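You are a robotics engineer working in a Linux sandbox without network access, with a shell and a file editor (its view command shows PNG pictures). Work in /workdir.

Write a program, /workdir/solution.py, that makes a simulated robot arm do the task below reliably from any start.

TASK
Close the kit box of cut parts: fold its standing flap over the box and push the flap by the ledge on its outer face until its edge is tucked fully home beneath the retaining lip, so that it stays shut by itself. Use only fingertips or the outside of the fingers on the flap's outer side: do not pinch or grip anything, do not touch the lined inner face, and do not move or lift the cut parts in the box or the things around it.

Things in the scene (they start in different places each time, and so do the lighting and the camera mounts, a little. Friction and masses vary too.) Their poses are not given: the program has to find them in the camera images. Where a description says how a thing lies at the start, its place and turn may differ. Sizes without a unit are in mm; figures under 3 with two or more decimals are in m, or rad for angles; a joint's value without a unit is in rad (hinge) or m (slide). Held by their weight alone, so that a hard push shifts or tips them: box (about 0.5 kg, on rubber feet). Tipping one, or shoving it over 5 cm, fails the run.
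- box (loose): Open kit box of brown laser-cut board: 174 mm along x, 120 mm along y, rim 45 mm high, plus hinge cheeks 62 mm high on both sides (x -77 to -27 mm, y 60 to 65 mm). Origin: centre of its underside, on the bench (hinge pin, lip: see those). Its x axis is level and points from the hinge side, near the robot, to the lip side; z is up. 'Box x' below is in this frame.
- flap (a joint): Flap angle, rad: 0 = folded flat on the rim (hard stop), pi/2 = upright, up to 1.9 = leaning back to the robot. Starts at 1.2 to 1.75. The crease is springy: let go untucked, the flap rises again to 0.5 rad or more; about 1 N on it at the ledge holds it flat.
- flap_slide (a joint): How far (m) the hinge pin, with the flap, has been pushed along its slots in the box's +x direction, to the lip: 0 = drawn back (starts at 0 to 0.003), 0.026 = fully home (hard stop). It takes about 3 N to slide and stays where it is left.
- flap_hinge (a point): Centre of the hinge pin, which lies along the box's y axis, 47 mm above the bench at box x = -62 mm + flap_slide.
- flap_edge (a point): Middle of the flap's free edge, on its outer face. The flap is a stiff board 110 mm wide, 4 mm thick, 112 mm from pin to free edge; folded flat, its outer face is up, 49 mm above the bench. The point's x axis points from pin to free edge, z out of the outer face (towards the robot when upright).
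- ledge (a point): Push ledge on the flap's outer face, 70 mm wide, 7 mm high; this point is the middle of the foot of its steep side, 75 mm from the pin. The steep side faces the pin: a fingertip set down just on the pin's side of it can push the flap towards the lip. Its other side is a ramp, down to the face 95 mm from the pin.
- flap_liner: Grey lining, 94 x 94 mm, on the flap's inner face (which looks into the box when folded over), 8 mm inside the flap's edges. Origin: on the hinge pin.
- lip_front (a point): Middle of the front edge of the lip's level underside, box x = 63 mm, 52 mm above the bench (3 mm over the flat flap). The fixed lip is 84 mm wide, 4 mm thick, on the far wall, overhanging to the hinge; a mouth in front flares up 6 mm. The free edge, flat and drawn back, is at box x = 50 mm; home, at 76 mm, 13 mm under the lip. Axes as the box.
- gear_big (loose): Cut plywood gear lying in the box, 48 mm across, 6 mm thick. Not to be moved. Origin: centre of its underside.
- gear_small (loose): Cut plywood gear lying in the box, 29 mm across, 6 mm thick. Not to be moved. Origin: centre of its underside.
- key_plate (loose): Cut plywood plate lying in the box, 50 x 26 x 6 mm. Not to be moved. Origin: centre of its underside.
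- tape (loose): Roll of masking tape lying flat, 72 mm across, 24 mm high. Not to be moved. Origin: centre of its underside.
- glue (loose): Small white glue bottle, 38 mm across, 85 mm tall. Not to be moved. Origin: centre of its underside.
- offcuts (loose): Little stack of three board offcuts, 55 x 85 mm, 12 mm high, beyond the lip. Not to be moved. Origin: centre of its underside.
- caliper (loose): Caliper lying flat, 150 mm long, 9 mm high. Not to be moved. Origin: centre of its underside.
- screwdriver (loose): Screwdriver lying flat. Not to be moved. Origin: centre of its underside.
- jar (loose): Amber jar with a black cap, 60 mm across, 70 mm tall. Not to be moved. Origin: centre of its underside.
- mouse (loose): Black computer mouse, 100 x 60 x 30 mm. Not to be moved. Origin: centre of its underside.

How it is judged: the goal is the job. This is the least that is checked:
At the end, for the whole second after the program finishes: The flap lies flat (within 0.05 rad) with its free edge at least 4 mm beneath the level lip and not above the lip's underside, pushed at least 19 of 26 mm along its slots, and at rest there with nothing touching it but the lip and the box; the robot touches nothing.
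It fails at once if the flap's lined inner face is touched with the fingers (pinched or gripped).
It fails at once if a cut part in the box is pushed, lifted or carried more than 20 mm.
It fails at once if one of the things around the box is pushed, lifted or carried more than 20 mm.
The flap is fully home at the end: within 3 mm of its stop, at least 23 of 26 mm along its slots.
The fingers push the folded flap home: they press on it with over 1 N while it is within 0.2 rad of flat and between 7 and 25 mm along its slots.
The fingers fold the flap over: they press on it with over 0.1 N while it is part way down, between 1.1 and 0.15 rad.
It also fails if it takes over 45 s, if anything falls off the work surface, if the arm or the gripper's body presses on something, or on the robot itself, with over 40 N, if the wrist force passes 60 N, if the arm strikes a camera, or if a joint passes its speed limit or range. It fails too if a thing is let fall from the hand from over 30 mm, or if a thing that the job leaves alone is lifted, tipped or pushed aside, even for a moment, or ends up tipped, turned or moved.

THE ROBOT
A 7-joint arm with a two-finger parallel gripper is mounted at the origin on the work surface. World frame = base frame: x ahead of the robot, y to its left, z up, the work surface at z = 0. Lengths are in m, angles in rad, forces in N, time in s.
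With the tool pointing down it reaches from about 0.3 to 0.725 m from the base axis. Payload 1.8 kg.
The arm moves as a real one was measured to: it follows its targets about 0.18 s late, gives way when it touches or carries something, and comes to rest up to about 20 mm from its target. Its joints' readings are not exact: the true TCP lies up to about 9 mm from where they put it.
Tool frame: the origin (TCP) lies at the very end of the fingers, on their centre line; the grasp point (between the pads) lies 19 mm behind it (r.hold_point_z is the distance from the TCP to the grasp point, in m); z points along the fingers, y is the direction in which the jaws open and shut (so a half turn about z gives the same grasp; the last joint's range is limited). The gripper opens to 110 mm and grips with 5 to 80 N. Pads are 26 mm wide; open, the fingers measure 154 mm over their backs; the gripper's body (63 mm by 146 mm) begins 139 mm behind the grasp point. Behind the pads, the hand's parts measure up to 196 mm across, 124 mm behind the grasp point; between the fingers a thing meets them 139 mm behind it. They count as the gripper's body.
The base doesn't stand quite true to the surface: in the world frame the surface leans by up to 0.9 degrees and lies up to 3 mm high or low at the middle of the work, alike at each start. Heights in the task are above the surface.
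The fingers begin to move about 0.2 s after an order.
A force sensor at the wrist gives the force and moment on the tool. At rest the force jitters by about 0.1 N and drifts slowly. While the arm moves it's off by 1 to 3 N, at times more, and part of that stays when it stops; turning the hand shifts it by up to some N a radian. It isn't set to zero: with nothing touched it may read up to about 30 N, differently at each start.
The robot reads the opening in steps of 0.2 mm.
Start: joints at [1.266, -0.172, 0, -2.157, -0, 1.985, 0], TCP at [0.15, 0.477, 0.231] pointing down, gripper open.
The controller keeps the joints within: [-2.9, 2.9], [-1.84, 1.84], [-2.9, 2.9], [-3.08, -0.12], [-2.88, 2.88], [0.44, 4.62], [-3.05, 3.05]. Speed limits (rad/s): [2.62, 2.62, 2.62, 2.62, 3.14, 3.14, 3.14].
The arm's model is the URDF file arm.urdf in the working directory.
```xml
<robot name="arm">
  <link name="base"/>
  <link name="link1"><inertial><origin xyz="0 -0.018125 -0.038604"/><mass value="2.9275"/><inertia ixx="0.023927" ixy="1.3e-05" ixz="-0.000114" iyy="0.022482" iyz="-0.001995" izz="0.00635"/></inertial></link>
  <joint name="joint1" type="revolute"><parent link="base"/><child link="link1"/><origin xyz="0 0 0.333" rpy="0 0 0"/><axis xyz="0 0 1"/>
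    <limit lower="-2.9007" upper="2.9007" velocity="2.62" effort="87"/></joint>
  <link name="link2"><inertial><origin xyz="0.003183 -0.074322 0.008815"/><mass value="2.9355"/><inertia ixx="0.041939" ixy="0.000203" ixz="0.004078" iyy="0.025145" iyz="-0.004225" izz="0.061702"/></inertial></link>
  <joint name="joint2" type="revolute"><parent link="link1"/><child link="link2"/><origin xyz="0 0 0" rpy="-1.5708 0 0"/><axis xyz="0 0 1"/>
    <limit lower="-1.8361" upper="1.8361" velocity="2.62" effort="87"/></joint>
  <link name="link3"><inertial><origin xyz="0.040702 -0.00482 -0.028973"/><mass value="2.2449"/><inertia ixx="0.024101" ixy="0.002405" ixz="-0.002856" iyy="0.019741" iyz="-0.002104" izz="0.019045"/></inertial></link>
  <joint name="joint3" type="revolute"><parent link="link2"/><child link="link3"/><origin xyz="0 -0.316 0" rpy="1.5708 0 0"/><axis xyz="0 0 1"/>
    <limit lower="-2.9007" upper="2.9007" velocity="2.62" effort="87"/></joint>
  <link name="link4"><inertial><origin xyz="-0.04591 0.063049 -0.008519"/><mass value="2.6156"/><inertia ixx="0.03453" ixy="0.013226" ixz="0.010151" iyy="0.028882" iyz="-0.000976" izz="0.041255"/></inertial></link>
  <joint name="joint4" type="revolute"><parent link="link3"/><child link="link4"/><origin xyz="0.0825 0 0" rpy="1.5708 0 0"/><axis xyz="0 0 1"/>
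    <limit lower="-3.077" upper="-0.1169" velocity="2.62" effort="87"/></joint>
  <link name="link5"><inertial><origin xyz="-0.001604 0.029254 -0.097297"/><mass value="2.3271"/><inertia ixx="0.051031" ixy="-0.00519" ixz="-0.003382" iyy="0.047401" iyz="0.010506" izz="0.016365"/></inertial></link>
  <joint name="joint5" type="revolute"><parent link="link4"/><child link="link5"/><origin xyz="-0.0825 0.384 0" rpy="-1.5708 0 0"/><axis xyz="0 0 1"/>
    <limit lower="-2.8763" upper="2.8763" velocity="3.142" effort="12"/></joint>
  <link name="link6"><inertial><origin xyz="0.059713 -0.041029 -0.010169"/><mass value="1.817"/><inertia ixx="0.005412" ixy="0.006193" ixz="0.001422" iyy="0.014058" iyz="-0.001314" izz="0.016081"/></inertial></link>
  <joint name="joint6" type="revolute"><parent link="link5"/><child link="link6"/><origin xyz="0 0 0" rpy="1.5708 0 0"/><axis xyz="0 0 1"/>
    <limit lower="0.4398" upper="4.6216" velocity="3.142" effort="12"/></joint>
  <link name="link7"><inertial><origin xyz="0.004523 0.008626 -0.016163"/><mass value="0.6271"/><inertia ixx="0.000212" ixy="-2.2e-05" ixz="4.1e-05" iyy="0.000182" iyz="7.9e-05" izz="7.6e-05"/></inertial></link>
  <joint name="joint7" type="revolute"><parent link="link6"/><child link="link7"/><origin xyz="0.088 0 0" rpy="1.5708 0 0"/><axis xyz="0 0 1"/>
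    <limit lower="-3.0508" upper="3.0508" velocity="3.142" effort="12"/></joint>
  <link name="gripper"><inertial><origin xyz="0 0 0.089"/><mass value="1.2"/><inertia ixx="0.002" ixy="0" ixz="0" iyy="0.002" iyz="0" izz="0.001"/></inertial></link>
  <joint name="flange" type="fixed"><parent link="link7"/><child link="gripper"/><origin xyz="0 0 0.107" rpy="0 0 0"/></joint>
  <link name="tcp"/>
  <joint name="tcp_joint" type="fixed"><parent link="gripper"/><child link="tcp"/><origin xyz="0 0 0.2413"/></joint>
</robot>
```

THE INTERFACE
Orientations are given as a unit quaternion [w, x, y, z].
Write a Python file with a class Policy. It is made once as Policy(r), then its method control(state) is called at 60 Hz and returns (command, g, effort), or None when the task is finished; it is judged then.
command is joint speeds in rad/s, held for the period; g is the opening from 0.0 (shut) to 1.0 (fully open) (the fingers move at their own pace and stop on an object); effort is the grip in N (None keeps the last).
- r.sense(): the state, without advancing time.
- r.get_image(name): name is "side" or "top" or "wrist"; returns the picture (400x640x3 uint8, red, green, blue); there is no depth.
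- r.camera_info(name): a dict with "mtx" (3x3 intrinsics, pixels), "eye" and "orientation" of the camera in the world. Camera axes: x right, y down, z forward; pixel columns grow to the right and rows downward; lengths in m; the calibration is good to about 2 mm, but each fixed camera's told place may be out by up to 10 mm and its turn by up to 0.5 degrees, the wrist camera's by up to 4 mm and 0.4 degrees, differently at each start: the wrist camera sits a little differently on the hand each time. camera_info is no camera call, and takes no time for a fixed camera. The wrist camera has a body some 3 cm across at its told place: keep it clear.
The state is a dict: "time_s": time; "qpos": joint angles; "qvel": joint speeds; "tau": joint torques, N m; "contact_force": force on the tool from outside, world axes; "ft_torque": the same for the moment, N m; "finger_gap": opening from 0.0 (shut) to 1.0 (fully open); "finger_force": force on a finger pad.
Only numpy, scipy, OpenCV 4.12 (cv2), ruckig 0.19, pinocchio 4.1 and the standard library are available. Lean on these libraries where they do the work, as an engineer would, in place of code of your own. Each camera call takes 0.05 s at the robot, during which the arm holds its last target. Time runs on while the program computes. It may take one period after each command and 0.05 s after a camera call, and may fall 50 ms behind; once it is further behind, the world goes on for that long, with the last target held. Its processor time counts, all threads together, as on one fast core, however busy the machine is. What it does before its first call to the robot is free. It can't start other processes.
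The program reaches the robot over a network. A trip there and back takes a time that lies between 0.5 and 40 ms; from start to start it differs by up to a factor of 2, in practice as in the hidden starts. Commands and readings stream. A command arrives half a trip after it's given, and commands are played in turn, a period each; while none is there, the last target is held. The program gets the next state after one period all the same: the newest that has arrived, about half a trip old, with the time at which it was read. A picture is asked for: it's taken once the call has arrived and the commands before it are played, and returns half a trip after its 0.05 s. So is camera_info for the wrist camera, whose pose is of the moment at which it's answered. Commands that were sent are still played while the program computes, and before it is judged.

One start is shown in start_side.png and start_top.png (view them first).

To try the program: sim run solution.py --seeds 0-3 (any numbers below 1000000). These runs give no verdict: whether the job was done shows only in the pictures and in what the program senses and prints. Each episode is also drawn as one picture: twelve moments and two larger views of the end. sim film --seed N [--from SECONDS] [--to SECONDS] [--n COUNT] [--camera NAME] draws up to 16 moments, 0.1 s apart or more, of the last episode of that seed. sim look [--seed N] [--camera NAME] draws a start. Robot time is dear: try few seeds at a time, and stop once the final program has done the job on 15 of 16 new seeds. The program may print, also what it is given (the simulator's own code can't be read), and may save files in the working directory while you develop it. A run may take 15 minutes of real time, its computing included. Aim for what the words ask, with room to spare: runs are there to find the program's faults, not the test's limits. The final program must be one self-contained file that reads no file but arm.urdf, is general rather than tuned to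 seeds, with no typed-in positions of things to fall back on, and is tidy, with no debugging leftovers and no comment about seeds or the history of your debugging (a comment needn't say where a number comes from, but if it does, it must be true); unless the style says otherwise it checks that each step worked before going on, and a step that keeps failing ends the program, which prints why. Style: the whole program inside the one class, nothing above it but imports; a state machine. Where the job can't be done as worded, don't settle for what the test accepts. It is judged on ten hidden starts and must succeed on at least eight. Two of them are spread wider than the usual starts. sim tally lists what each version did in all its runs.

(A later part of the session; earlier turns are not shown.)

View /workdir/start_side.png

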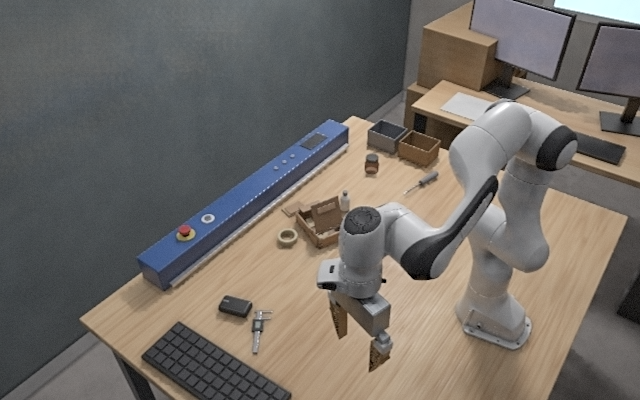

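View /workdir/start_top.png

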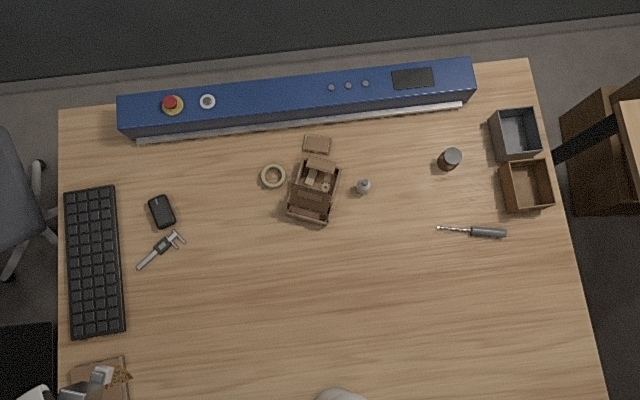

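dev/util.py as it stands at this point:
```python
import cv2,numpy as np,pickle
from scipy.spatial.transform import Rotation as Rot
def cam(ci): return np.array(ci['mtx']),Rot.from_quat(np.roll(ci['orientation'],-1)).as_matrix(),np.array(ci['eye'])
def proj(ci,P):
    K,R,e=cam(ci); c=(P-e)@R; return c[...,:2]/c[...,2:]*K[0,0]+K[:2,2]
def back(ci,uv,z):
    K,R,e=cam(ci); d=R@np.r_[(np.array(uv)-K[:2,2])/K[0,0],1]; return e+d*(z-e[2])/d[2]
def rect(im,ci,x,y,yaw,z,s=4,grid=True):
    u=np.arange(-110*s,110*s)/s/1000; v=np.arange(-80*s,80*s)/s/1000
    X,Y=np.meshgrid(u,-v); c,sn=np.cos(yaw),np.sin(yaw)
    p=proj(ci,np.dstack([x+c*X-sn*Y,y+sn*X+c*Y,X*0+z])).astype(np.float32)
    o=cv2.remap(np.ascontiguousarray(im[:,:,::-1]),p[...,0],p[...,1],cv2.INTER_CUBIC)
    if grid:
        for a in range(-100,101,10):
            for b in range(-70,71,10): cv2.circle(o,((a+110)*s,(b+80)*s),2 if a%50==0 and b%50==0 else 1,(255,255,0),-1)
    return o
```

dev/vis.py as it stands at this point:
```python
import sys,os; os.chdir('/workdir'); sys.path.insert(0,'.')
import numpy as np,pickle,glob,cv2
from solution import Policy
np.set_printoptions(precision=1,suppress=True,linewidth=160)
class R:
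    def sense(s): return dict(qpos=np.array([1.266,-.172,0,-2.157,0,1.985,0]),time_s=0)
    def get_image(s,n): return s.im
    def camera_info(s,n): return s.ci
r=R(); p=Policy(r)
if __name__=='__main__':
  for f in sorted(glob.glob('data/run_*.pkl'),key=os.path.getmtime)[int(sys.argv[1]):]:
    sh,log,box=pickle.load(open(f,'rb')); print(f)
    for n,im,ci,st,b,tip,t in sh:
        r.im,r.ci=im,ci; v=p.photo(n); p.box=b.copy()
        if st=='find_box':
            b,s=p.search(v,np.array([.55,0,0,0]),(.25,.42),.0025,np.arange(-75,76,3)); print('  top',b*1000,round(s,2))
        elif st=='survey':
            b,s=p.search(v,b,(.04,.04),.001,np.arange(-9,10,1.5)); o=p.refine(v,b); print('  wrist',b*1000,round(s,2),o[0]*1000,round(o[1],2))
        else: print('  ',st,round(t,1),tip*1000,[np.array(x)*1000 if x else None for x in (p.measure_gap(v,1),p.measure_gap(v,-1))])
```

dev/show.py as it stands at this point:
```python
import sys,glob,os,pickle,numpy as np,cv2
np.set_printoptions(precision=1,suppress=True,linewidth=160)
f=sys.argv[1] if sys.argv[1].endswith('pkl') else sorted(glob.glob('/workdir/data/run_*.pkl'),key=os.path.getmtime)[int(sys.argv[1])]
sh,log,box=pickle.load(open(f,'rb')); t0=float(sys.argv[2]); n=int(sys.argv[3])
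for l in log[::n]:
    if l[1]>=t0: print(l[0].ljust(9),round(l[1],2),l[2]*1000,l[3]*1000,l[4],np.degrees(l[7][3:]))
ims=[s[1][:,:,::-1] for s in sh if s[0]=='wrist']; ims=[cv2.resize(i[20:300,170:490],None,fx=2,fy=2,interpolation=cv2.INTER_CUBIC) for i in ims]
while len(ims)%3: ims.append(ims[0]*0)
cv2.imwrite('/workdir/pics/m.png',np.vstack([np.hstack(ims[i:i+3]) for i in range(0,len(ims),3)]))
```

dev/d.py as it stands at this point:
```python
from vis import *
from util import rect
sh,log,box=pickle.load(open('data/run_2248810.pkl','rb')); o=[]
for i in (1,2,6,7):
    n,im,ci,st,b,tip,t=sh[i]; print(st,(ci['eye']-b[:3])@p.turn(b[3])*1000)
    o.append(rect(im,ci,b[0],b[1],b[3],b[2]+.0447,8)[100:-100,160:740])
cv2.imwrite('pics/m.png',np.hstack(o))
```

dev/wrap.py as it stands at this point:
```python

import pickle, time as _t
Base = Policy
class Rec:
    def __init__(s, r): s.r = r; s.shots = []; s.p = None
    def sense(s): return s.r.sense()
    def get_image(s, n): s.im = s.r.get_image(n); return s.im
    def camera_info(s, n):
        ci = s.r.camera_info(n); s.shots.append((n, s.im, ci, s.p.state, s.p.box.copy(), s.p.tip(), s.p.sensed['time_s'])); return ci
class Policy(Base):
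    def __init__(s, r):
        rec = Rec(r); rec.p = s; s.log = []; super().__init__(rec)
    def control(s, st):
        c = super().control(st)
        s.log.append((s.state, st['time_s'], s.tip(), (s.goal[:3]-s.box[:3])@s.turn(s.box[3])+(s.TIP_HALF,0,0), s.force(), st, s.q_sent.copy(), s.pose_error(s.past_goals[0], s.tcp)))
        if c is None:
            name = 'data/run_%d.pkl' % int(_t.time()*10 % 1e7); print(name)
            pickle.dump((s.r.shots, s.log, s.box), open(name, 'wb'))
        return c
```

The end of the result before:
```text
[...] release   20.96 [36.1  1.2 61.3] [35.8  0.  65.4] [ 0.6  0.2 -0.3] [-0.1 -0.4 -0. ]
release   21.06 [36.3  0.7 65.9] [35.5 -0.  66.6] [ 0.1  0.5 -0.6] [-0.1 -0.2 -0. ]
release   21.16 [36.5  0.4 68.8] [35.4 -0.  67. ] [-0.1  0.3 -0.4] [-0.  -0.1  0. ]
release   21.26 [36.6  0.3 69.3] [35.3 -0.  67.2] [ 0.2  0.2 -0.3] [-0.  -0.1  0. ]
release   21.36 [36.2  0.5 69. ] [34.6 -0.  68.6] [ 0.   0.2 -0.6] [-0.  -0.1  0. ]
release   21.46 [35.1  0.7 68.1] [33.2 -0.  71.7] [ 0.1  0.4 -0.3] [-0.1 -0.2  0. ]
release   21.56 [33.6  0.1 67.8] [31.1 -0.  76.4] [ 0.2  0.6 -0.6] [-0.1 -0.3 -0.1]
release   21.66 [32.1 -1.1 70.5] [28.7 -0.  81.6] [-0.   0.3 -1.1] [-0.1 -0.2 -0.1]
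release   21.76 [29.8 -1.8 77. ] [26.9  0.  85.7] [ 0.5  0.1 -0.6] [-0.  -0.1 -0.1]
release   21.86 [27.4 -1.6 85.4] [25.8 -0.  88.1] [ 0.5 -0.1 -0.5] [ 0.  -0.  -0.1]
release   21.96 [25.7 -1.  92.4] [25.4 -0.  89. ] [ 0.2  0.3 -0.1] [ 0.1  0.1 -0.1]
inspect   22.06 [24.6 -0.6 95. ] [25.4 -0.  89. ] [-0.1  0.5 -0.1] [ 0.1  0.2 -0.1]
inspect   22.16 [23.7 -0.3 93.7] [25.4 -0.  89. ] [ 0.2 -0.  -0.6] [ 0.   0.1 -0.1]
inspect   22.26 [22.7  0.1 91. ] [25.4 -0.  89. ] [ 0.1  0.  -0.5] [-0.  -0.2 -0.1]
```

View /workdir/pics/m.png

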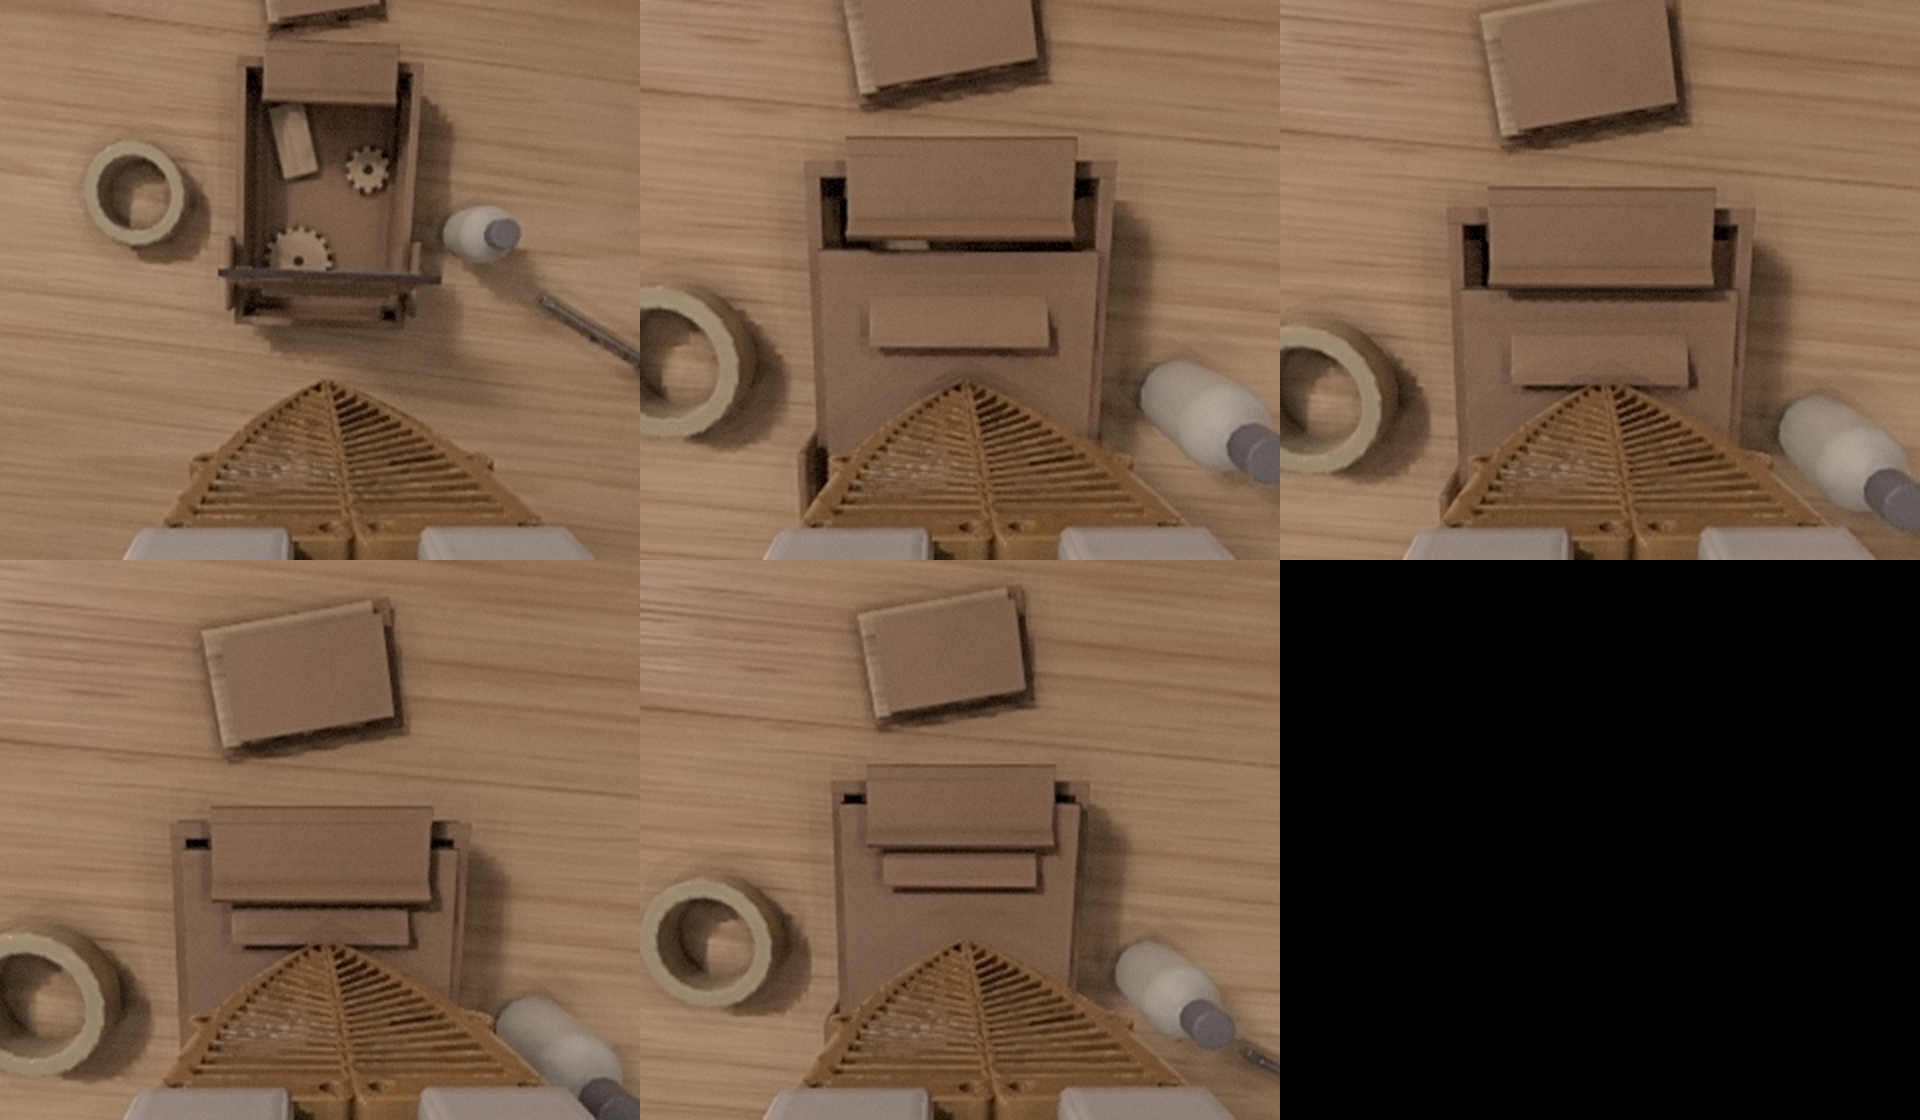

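```bash
cd /workdir; python3 dev/show.py -1 9 8 | head -26; python3 - <<'E'
import sys; sys.path.insert(0,'dev')
from util import *
sh,log,box=pickle.load(open('data/run_2251544.pkl','rb'))
b=sh[2][4]; b1=np.array([.5651,.0305,-.0055,-.4195]); print(b)
o=[rect(sh[0][1],sh[0][2],b1[0],b1[1],b1[3],.045),rect(sh[1][1],sh[1][2],b1[0],b1[1],b1[3],b1[2]+.045),rect(sh[2][1],sh[2][2],b[0],b[1],b[3],b[2]+.045)]
sh,log,box=pickle.load(open('data/run_2251389.pkl','rb')); b=sh[4][4]
o.append(rect(sh[4][1],sh[4][2],b[0],b[1],b[3],b[2]+.045))
cv2.imwrite('pics/m2.png',np.vstack([np.hstack(o[:2]),np.hstack(o[2:])]))
E
```

View /workdir/pics/m2.png

```text
fold      9.07 [-7.1 -0.3 78.2] [-4.5  0.  72.9] [-1.1 -0.3  0.9] [ 0.1  0.  -0. ]
fold      9.21 [-4.  -0.3 72.3] [-2.3 -0.  67.2] [-0.5 -0.2  0.4] [ 0.1  0.  -0. ]
fold      9.34 [-1.9 -0.3 66.5] [-1.2 -0.  63.7] [-0.4  0.3  0.5] [ 0.1  0.  -0. ]
fold      9.47 [-1.1 -0.2 62.3] [-1.  -0.  62.7] [-0.5  0.2  1.1] [ 0.1 -0.  -0. ]
flatten   9.61 [-1.1 -0.2 61.6] [-1.  -0.  62.7] [-0.6 -0.4  0.7] [ 0.1 -0.  -0. ]
flatten   9.74 [-1.1 -0.2 61.6] [-1.  -0.  62.7] [-0.6 -0.2  1. ] [ 0.1 -0.  -0. ]
flatten   9.88 [-1.1 -0.2 61.6] [-1.  -0.  62.7] [-0.7 -0.2  0.9] [ 0.1 -0.  -0. ]
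flatten   10.01 [-1.  -0.2 61.6] [-1.  -0.  62.7] [-0.7 -0.2  0.9] [ 0.1 -0.  -0. ]
flatten   10.14 [-1.  -0.2 61.8] [-0.9 -0.  62.4] [ 0.1  0.  -0.1] [ 0.1 -0.  -0. ]
flatten   10.28 [-0.9 -0.1 61.8] [-0.9 -0.  61.5] [ 0.2 -0.  -0.3] [ 0.1 -0.  -0. ]
flatten   10.41 [-0.5  0.1 61.9] [-0.8 -0.  60. ] [ 0.2 -0.  -0.4] [ 0.1  0.1 -0. ]
flatten   10.54 [-0.3  0.2 62. ] [-0.7  0.  58.4] [ 0.2 -0.  -0.4] [ 0.1  0.1 -0. ]
flatten   10.68 [-0.2  0.2 61.4] [-0.6 -0.  56.8] [ 0.1  0.  -0.1] [ 0.1  0.1 -0. ]
flatten   10.81 [-0.1  0.2 59.4] [-0.5 -0.  55.2] [0.2 0.3 0.3] [ 0.1  0.1 -0. ]
flatten   10.94 [ 0.   0.3 49. ] [-0.4  0.  45.4] [-0.6 -0.5  3.1] [ 0.1  0.1 -0. ]
flatten   11.07 [ 0.   0.3 49. ] [-0.2 -0.  46. ] [-1.2 -0.6  5.6] [0.1 0.1 0. ]
flatten   11.21 [ 0.   0.2 49.3] [ 0.2  0.  47.5] [-1.2 -0.3  4.4] [0.1 0.1 0. ]
flatten   11.34 [ 0.1  0.1 49.4] [ 0.8 -0.  49.2] [-1.1  0.4  3.4] [ 0.1  0.1 -0. ]
flatten   11.47 [ 0.2 -0.  49.7] [ 1.  0. 50.] [-0.8  0.6  2. ] [ 0.1  0.1 -0.1]
flatten   11.61 [ 0.3 -0.1 49.7] [ 1.  0. 50.] [-0.5  0.6  1.3] [ 0.1  0.1 -0.1]
flatten   11.74 [ 0.2 -0.1 49.7] [ 1.  0. 50.] [-0.5  0.7  1.3] [ 0.1  0.1 -0.1]
flatten   11.93 [ 0.3 -0.1 49.7] [ 1.  0. 50.] [-0.5  0.7  1.4] [ 0.1  0.1 -0.1]
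flatten   12.07 [ 0.3 -0.1 49.7] [ 1.  0. 50.] [-0.5  0.7  1.3] [ 0.1  0.1 -0.1]
back_off  12.26 [ 0.3 -0.1 49.7] [ 0.9  0.  50.5] [-0.4  0.8  1.3] [ 0.1  0.  -0. ]
back_off  12.39 [ 0.3 -0.1 49.8] [ 0.3 -0.  54.4] [-0.3  0.8  1.1] [0.1 0.  0. ]
back_off  12.53 [ 0.3 -0.1 51.3] [-0.9 -0.  62.5] [ 0.6  0.1 -0.6] [ 0.1 -0.1  0. ]
[ 0.56511684  0.03052398  0.00294685 -0.41950004]
Traceback (most recent call last):
  File "/workdir/dev/show.py", line 6, in <module>
    if l[1]>=t0: print(l[0].ljust(9),round(l[1],2),l[2]*1000,l[3]*1000,l[4],np.degrees(l[7][3:]))
                 ~~~~~^^^^^^^^^^^^^^^^^^^^^^^^^^^^^^^^^^^^^^^^^^^^^^^^^^^^^^^^^^^^^^^^^^^^^^^^^^^
BrokenPipeError: [Errno 32] Broken pipe
```

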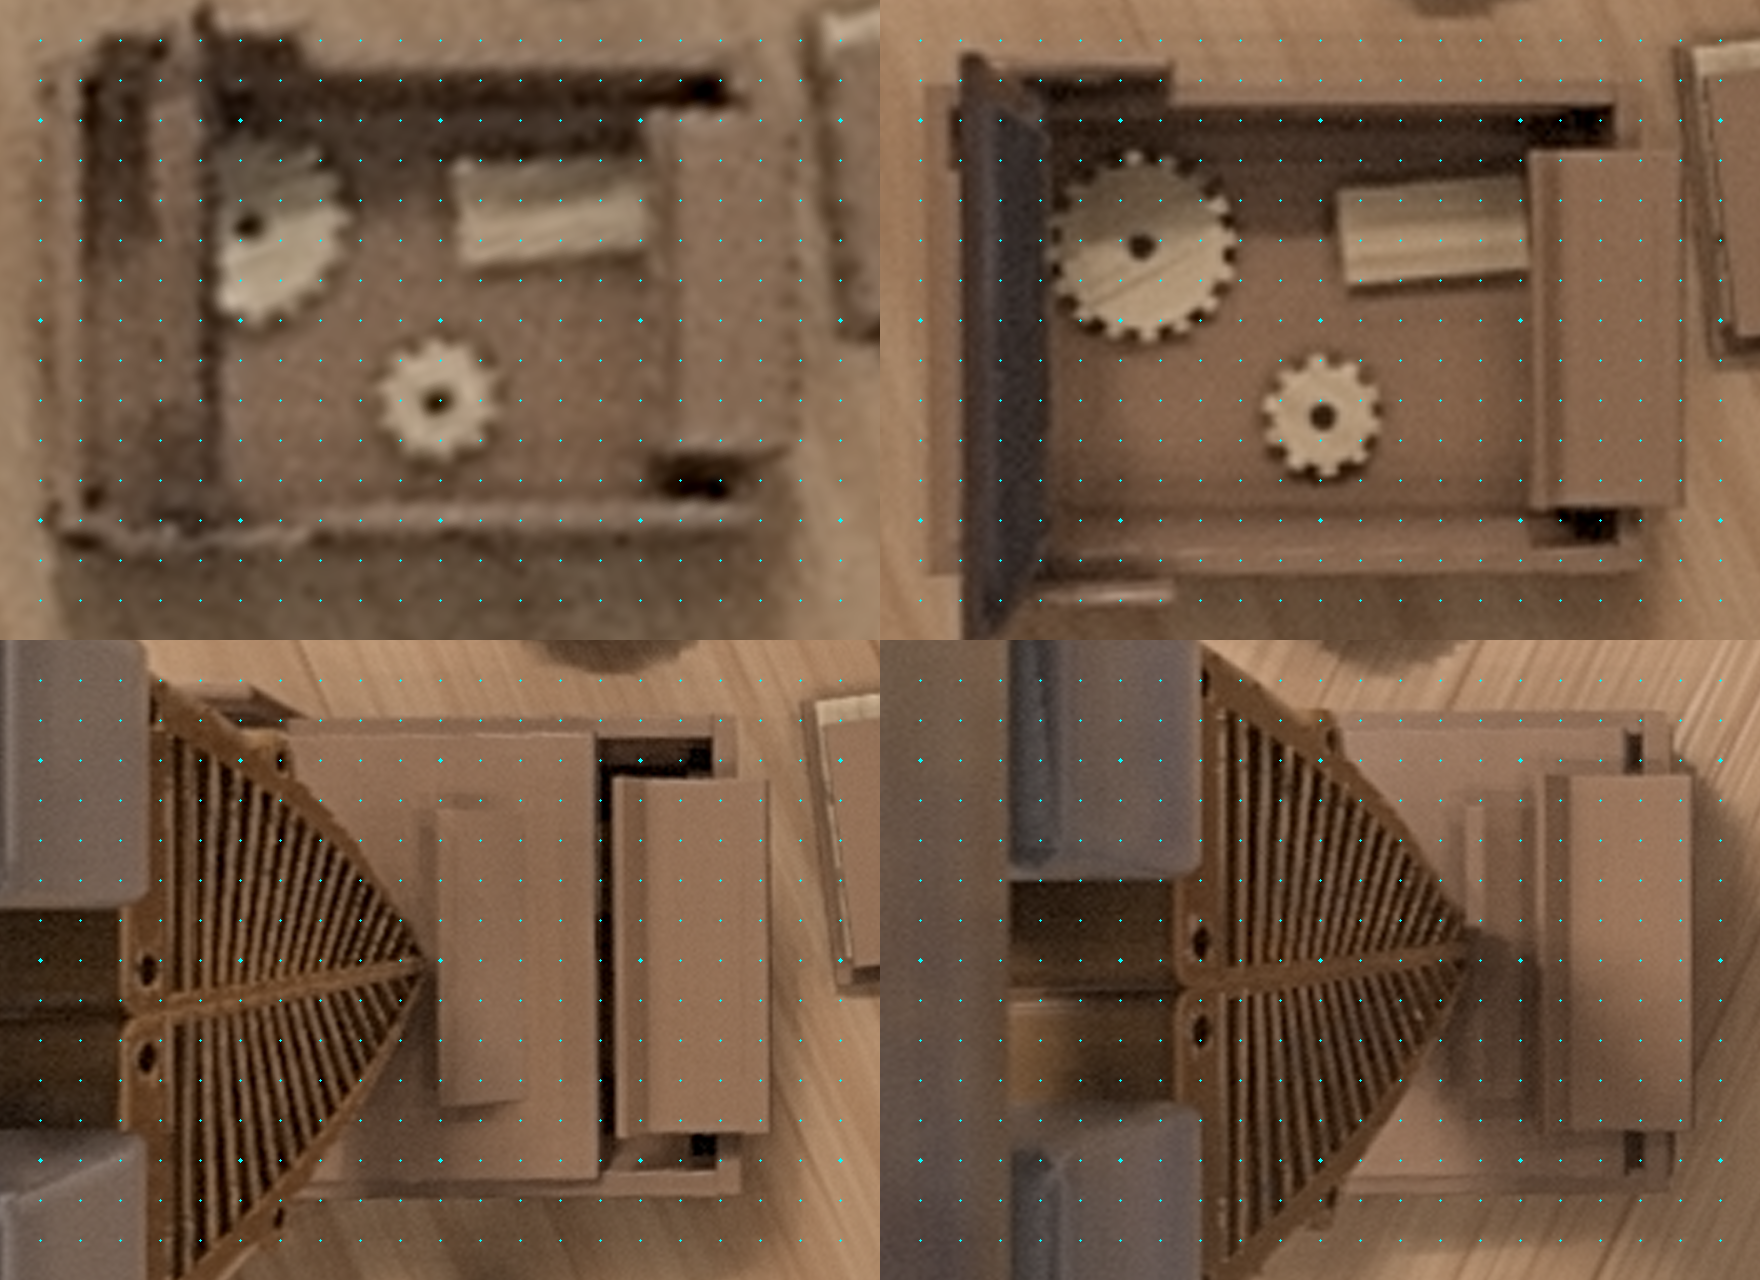

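```bash
cd /workdir; cat solution.py dev/wrap.py > dev/surv.py; cat >> dev/surv.py <<'E'
    def approach(s):
        yield
        return "done"
E
sed -i "s#data/run_%d.pkl' % int(_t.time()\*10 % 1e7)#data/sur_%d.pkl' % int(_t.time()*1000 % 1e9)#" dev/surv.py; sim run dev/surv.py --seeds 4-17 | grep -v -e drawn -e peaks -e printed
cat > dev/e.py <<'E'
from vis import *
from util import rect
o=[]
for f in sorted(glob.glob('data/run_*.pkl')+glob.glob('data/sur_*.pkl')):
    sh,log,box=pickle.load(open(f,'rb')); n,im,ci,st,b,tip,t=sh[1]; r.im,r.ci=im,ci; v=p.photo(n)
    b1,s=p.search(v,b,(.04,.04),.001,np.arange(-9,10,1.5)); b2,sc=p.refine(v,b1); print(f,b*1000,b2*1000,round(s,2),round(sc,2))
    o.append(cv2.resize(rect(im,ci,b2[0],b2[1],b2[3],b2[2]+.045,3),None,fx=.75,fy=.75))
while len(o)%4:o.append(o[0]*0)
cv2.imwrite('pics/m.png',np.vstack([np.hstack(o[i:i+4]) for i in range(0,len(o),4)]))
E
cd dev; python3 e.py
```

View /workdir/pics/m.png

```text
seed 4: ran (4.53 s, 0.41 s of it while the program computed)
    data/sur_225203512.pkl
seed 5: ran (4.3 s, 0.38 s of it while the program computed)
    data/sur_225203349.pkl
seed 6: ran (4.61 s, 0.4 s of it while the program computed)
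    data/sur_225203524.pkl
seed 7: ran (4.42 s, 0.42 s of it while the program computed)
    data/sur_225203562.pkl
seed 8: ran (4.43 s, 0.42 s of it while the program computed)
    data/sur_225209948.pkl
seed 9: ran (4.77 s, 0.38 s of it while the program computed)
    data/sur_225210367.pkl
seed 10: ran (4.58 s, 0.38 s of it while the program computed)
    data/sur_225209995.pkl
seed 11: ran (4.45 s, 0.38 s of it while the program computed)
    data/sur_225210351.pkl
seed 12: ran (4.41 s, 0.4 s of it while the program computed)
    data/sur_225216590.pkl
seed 13: ran (4.43 s, 0.41 s of it while the program computed)
    data/sur_225216727.pkl
seed 14: ran (4.77 s, 0.38 s of it while the program computed)
    data/sur_225217533.pkl
seed 15: ran (4.53 s, 0.41 s of it while the program computed)
    data/sur_225217557.pkl
seed 16: ran (4.52 s, 0.38 s of it while the program computed)
    data/sur_225222985.pkl
seed 17: ran (4.6 s, 0.39 s of it while the program computed)
    data/sur_225223029.pkl
14 run
data/run_2248810.pkl [ 512.5  -75.     0.  -471.2] [ 511.5  -81.5    5.9 -483.9] 0.72 0.96
data/run_2251381.pkl [ 547.5 -165.     0.   104.7] [ 547.3 -166.5    5.3   85.4] 0.75 0.77
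data/run_2251389.pkl [617.5 210.    0.  418.9] [630.6 192.7   8.2 446. ] 0.59 0.86
data/run_2251544.pkl [ 560.    42.5    0.  -418.9] [ 565.1   30.5   -5.5 -419.5] 0.73 0.68
data/sur_225203349.pkl [ 580.   190.     0.  -209.4] [ 598.3  184.7    6.9 -219. ] 0.77 0.87
data/sur_225203512.pkl [ 617.5   77.5    0.  -418.9] [ 633.8   75.3    3.3 -419.9] 0.81 0.99
data/sur_225203524.pkl [ 627.5   27.5    0.  -157.1] [ 639.3   20.4    0.1 -124.1] 0.83 0.56
data/sur_225203562.pkl [ 565.   130.     0.  -209.4] [ 567.3  131.4    4.1 -270.6] 0.77 0.74
data/sur_225209948.pkl [557.5 132.5   0.  314.2] [561.3 133.4   6.8 280.9] 0.78 0.99
data/sur_225209995.pkl [ 550.   -17.5    0.  -366.5] [ 559.2  -19.6    3.3 -352.2] 0.84 0.97
data/sur_225210351.pkl [ 527.5   45.     0.  -471.2] [ 545.5   39.3    2.9 -471.8] 0.62 0.92
data/sur_225210367.pkl [ 565.  -132.5    0.   261.8] [ 539.8 -154.7    4.   274.6] 0.54 0.6
data/sur_225216590.pkl [ 510.    62.5    0.  -314.2] [ 519.    52.2    2.1 -316.6] 0.65 0.54
data/sur_225216727.pkl [ 572.5  110.     0.  -209.4] [ 562.7   99.4    8.8 -243.6] 0.62 0.96
data/sur_225217533.pkl [ 550.  -127.5    0.   314.2] [ 544.5 -150.3    7.5  356.4] 0.62 0.74
data/sur_225217557.pkl [ 535.    30.     0.  -471.2] [ 534.2   29.2    7.1 -463.8] 0.7 0.73
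data/sur_225222985.pkl [ 585.    35.     0.  -157.1] [ 602.5   34.7  -13.3 -161.2] 0.66 0.71
data/sur_225223029.pkl [ 595.    -2.5    0.  -157.1] [ 614.7  -20.2    8.6 -140.1] 0.65 0.92
```

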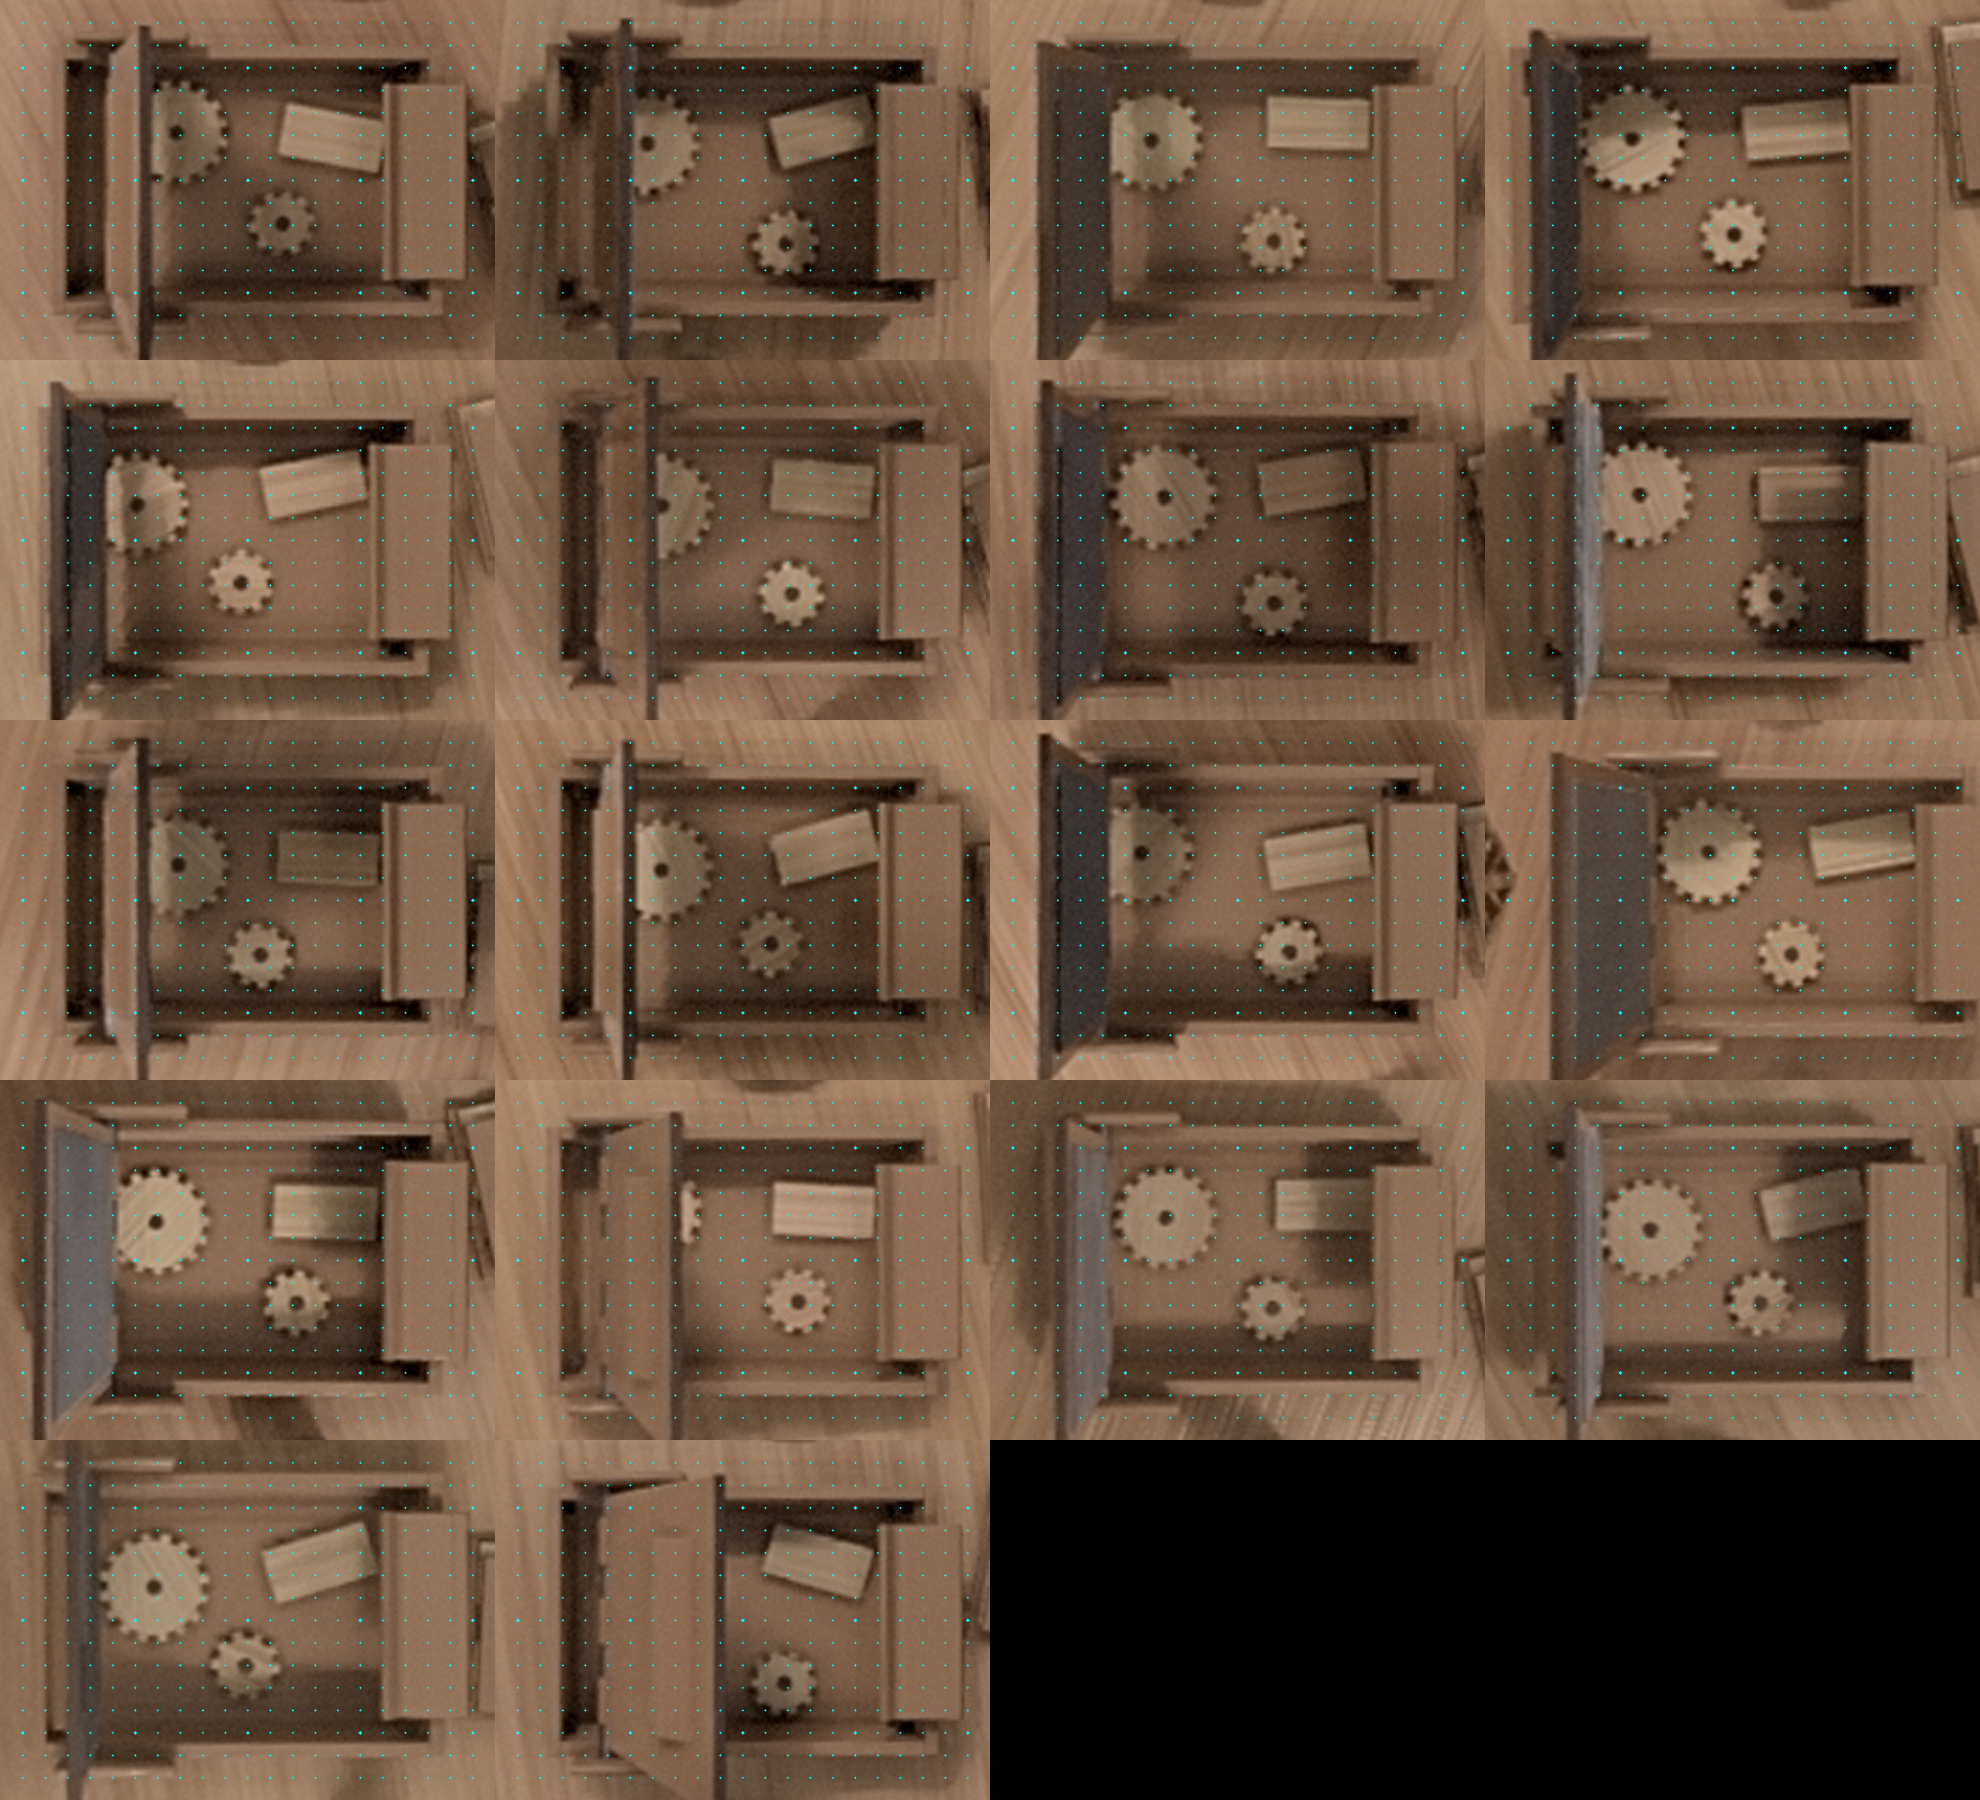

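```bash
cd /workdir; cat > dev/f.py <<'E'
from vis import *
# mean edge maps over hand-corrected poses
fix={3:(-7.5,0,3),4:(-5.5,0,6),11:(15.5,0,5),16:(0,0,4)}
acc={}
fs=sorted(glob.glob('data/run_*.pkl')+glob.glob('data/sur_*.pkl')); poses=[]
p.edge_points,p.edge_normals=p.sample_edges([e for e in p.BOX_EDGES if e[0][0]!=-81]) ; keep=(p.edge_points,p.edge_normals); full=p.sample_edges(p.BOX_EDGES)
for i,f in enumerate(fs):
    sh,log,box=pickle.load(open(f,'rb')); n,im,ci,st,b,tip,t=sh[1]; r.im,r.ci=im,ci; v=p.photo(n)
    p.edge_points,p.edge_normals=full
    b1,s=p.search(v,b,(.04,.04),.001,np.arange(-9,10,1.5)); b2,sc=p.refine(v,b1)
    if i in fix:
        b2[:3]+=p.turn(b2[3])@np.array(fix[i])/1000; b2[2]=fix[i][2]/1000; p.edge_points,p.edge_normals=keep; b2,sc=p.refine(v,b2)
    poses.append(b2); print(i,b2*1000)
    for z in (.045,.056,.062):
        X,Y=np.meshgrid(np.arange(-100,110,.25)/1000,-np.arange(-75,75,.25)/1000)
        m=cv2.GaussianBlur(np.log(p.brightness(v,p.to_world(b2,np.dstack([X,Y,X*0+z])))+10),(0,0),2)
        g=np.dstack([cv2.Sobel(m,-1,1,0),cv2.Sobel(m,-1,0,1)])/2; g/=np.sqrt((g**2).sum(2,keepdims=True)+.05**2)
        acc.setdefault(z,[]).append(g)
pickle.dump(poses,open('data/poses.pkl','wb'))
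rows=[]
for z in acc:
    g=np.array(acc[z]); s=g.mean(0); u=(g[...,0]**2-g[...,1]**2).mean(0)
    a=np.dstack([128+127*s[...,0],128+127*s[...,1],128+127*s[...,0]]).astype(np.uint8); b=cv2.cvtColor((128+127*u).astype(np.uint8),cv2.COLOR_GRAY2BGR)
    for o in (a,b):
        for x in range(0,840,40):
            for y in range(20,600,40): cv2.circle(o,(x,y),2 if (x-400)%200==0 and (y-300)%200==0 else 1,(0,0,255),-1)
    rows.append(np.hstack([a,b]))
    if z==.056: print(np.c_[np.arange(50,100),(s[180:420,600:800:4,0].mean(0)*100).round(),(u[180:420,600:800:4].mean(0)*100).round()].T.astype(int))
cv2.imwrite('pics/m.png',np.vstack(rows))
E
cd dev; python3 f.py
```

View /workdir/pics/m.png

```text
0 [ 511.5  -81.5    5.9 -483.9]
1 [ 547.3 -166.5    5.3   85.4]
2 [630.6 192.7   8.2 446. ]
3 [ 556.2   33.7    4.5 -416.7]
4 [ 592.4  186.1    5.6 -222.1]
5 [ 633.8   75.3    3.3 -419.9]
6 [ 639.3   20.4    0.1 -124.1]
7 [ 567.3  131.4    4.1 -270.6]
8 [561.3 133.4   6.8 280.9]
9 [ 559.2  -19.6    3.3 -352.2]
10 [ 545.5   39.3    2.9 -471.8]
11 [ 560.8 -148.9    4.8  274.6]
12 [ 519.    52.2    2.1 -316.6]
13 [ 562.7   99.4    8.8 -243.6]
14 [ 544.5 -150.3    7.5  356.4]
15 [ 534.2   29.2    7.1 -463.8]
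16 [ 606.9   34.4   -6.  -151.9]
17 [ 614.7  -20.2    8.6 -140.1]
[[ 50  51  52  53  54  55  56  57  58  59  60  61  62  63  64  65  66  67  68  69  70  71  72  73  74  75  76  77  78  79  80  81  82  83  84  85  86  87  88
   89  90  91  92  93  94  95  96  97  98  99]
 [ -3  -3  -8 -23 -26  -9  29  72  87  39 -51 -69 -42  41  70  74  56  32   6 -12 -12  -2   6   6   0  -1   2   4   4   2   0  -1   1   1  -4 -10  -5   3   6
    7  -9 -57 -72 -32  17  20 -10 -19 -17  -9]
 [ -5  -3  -5   1   8  21  34  64  77  35  56  56  24  32  57  59  34  13   1   2   2   1   1   1   0   0   0   0   0   0   0   0   0   0   2   5  11  10   8
    5  11  38  73  65  56  24  18  21  25  24]]
```

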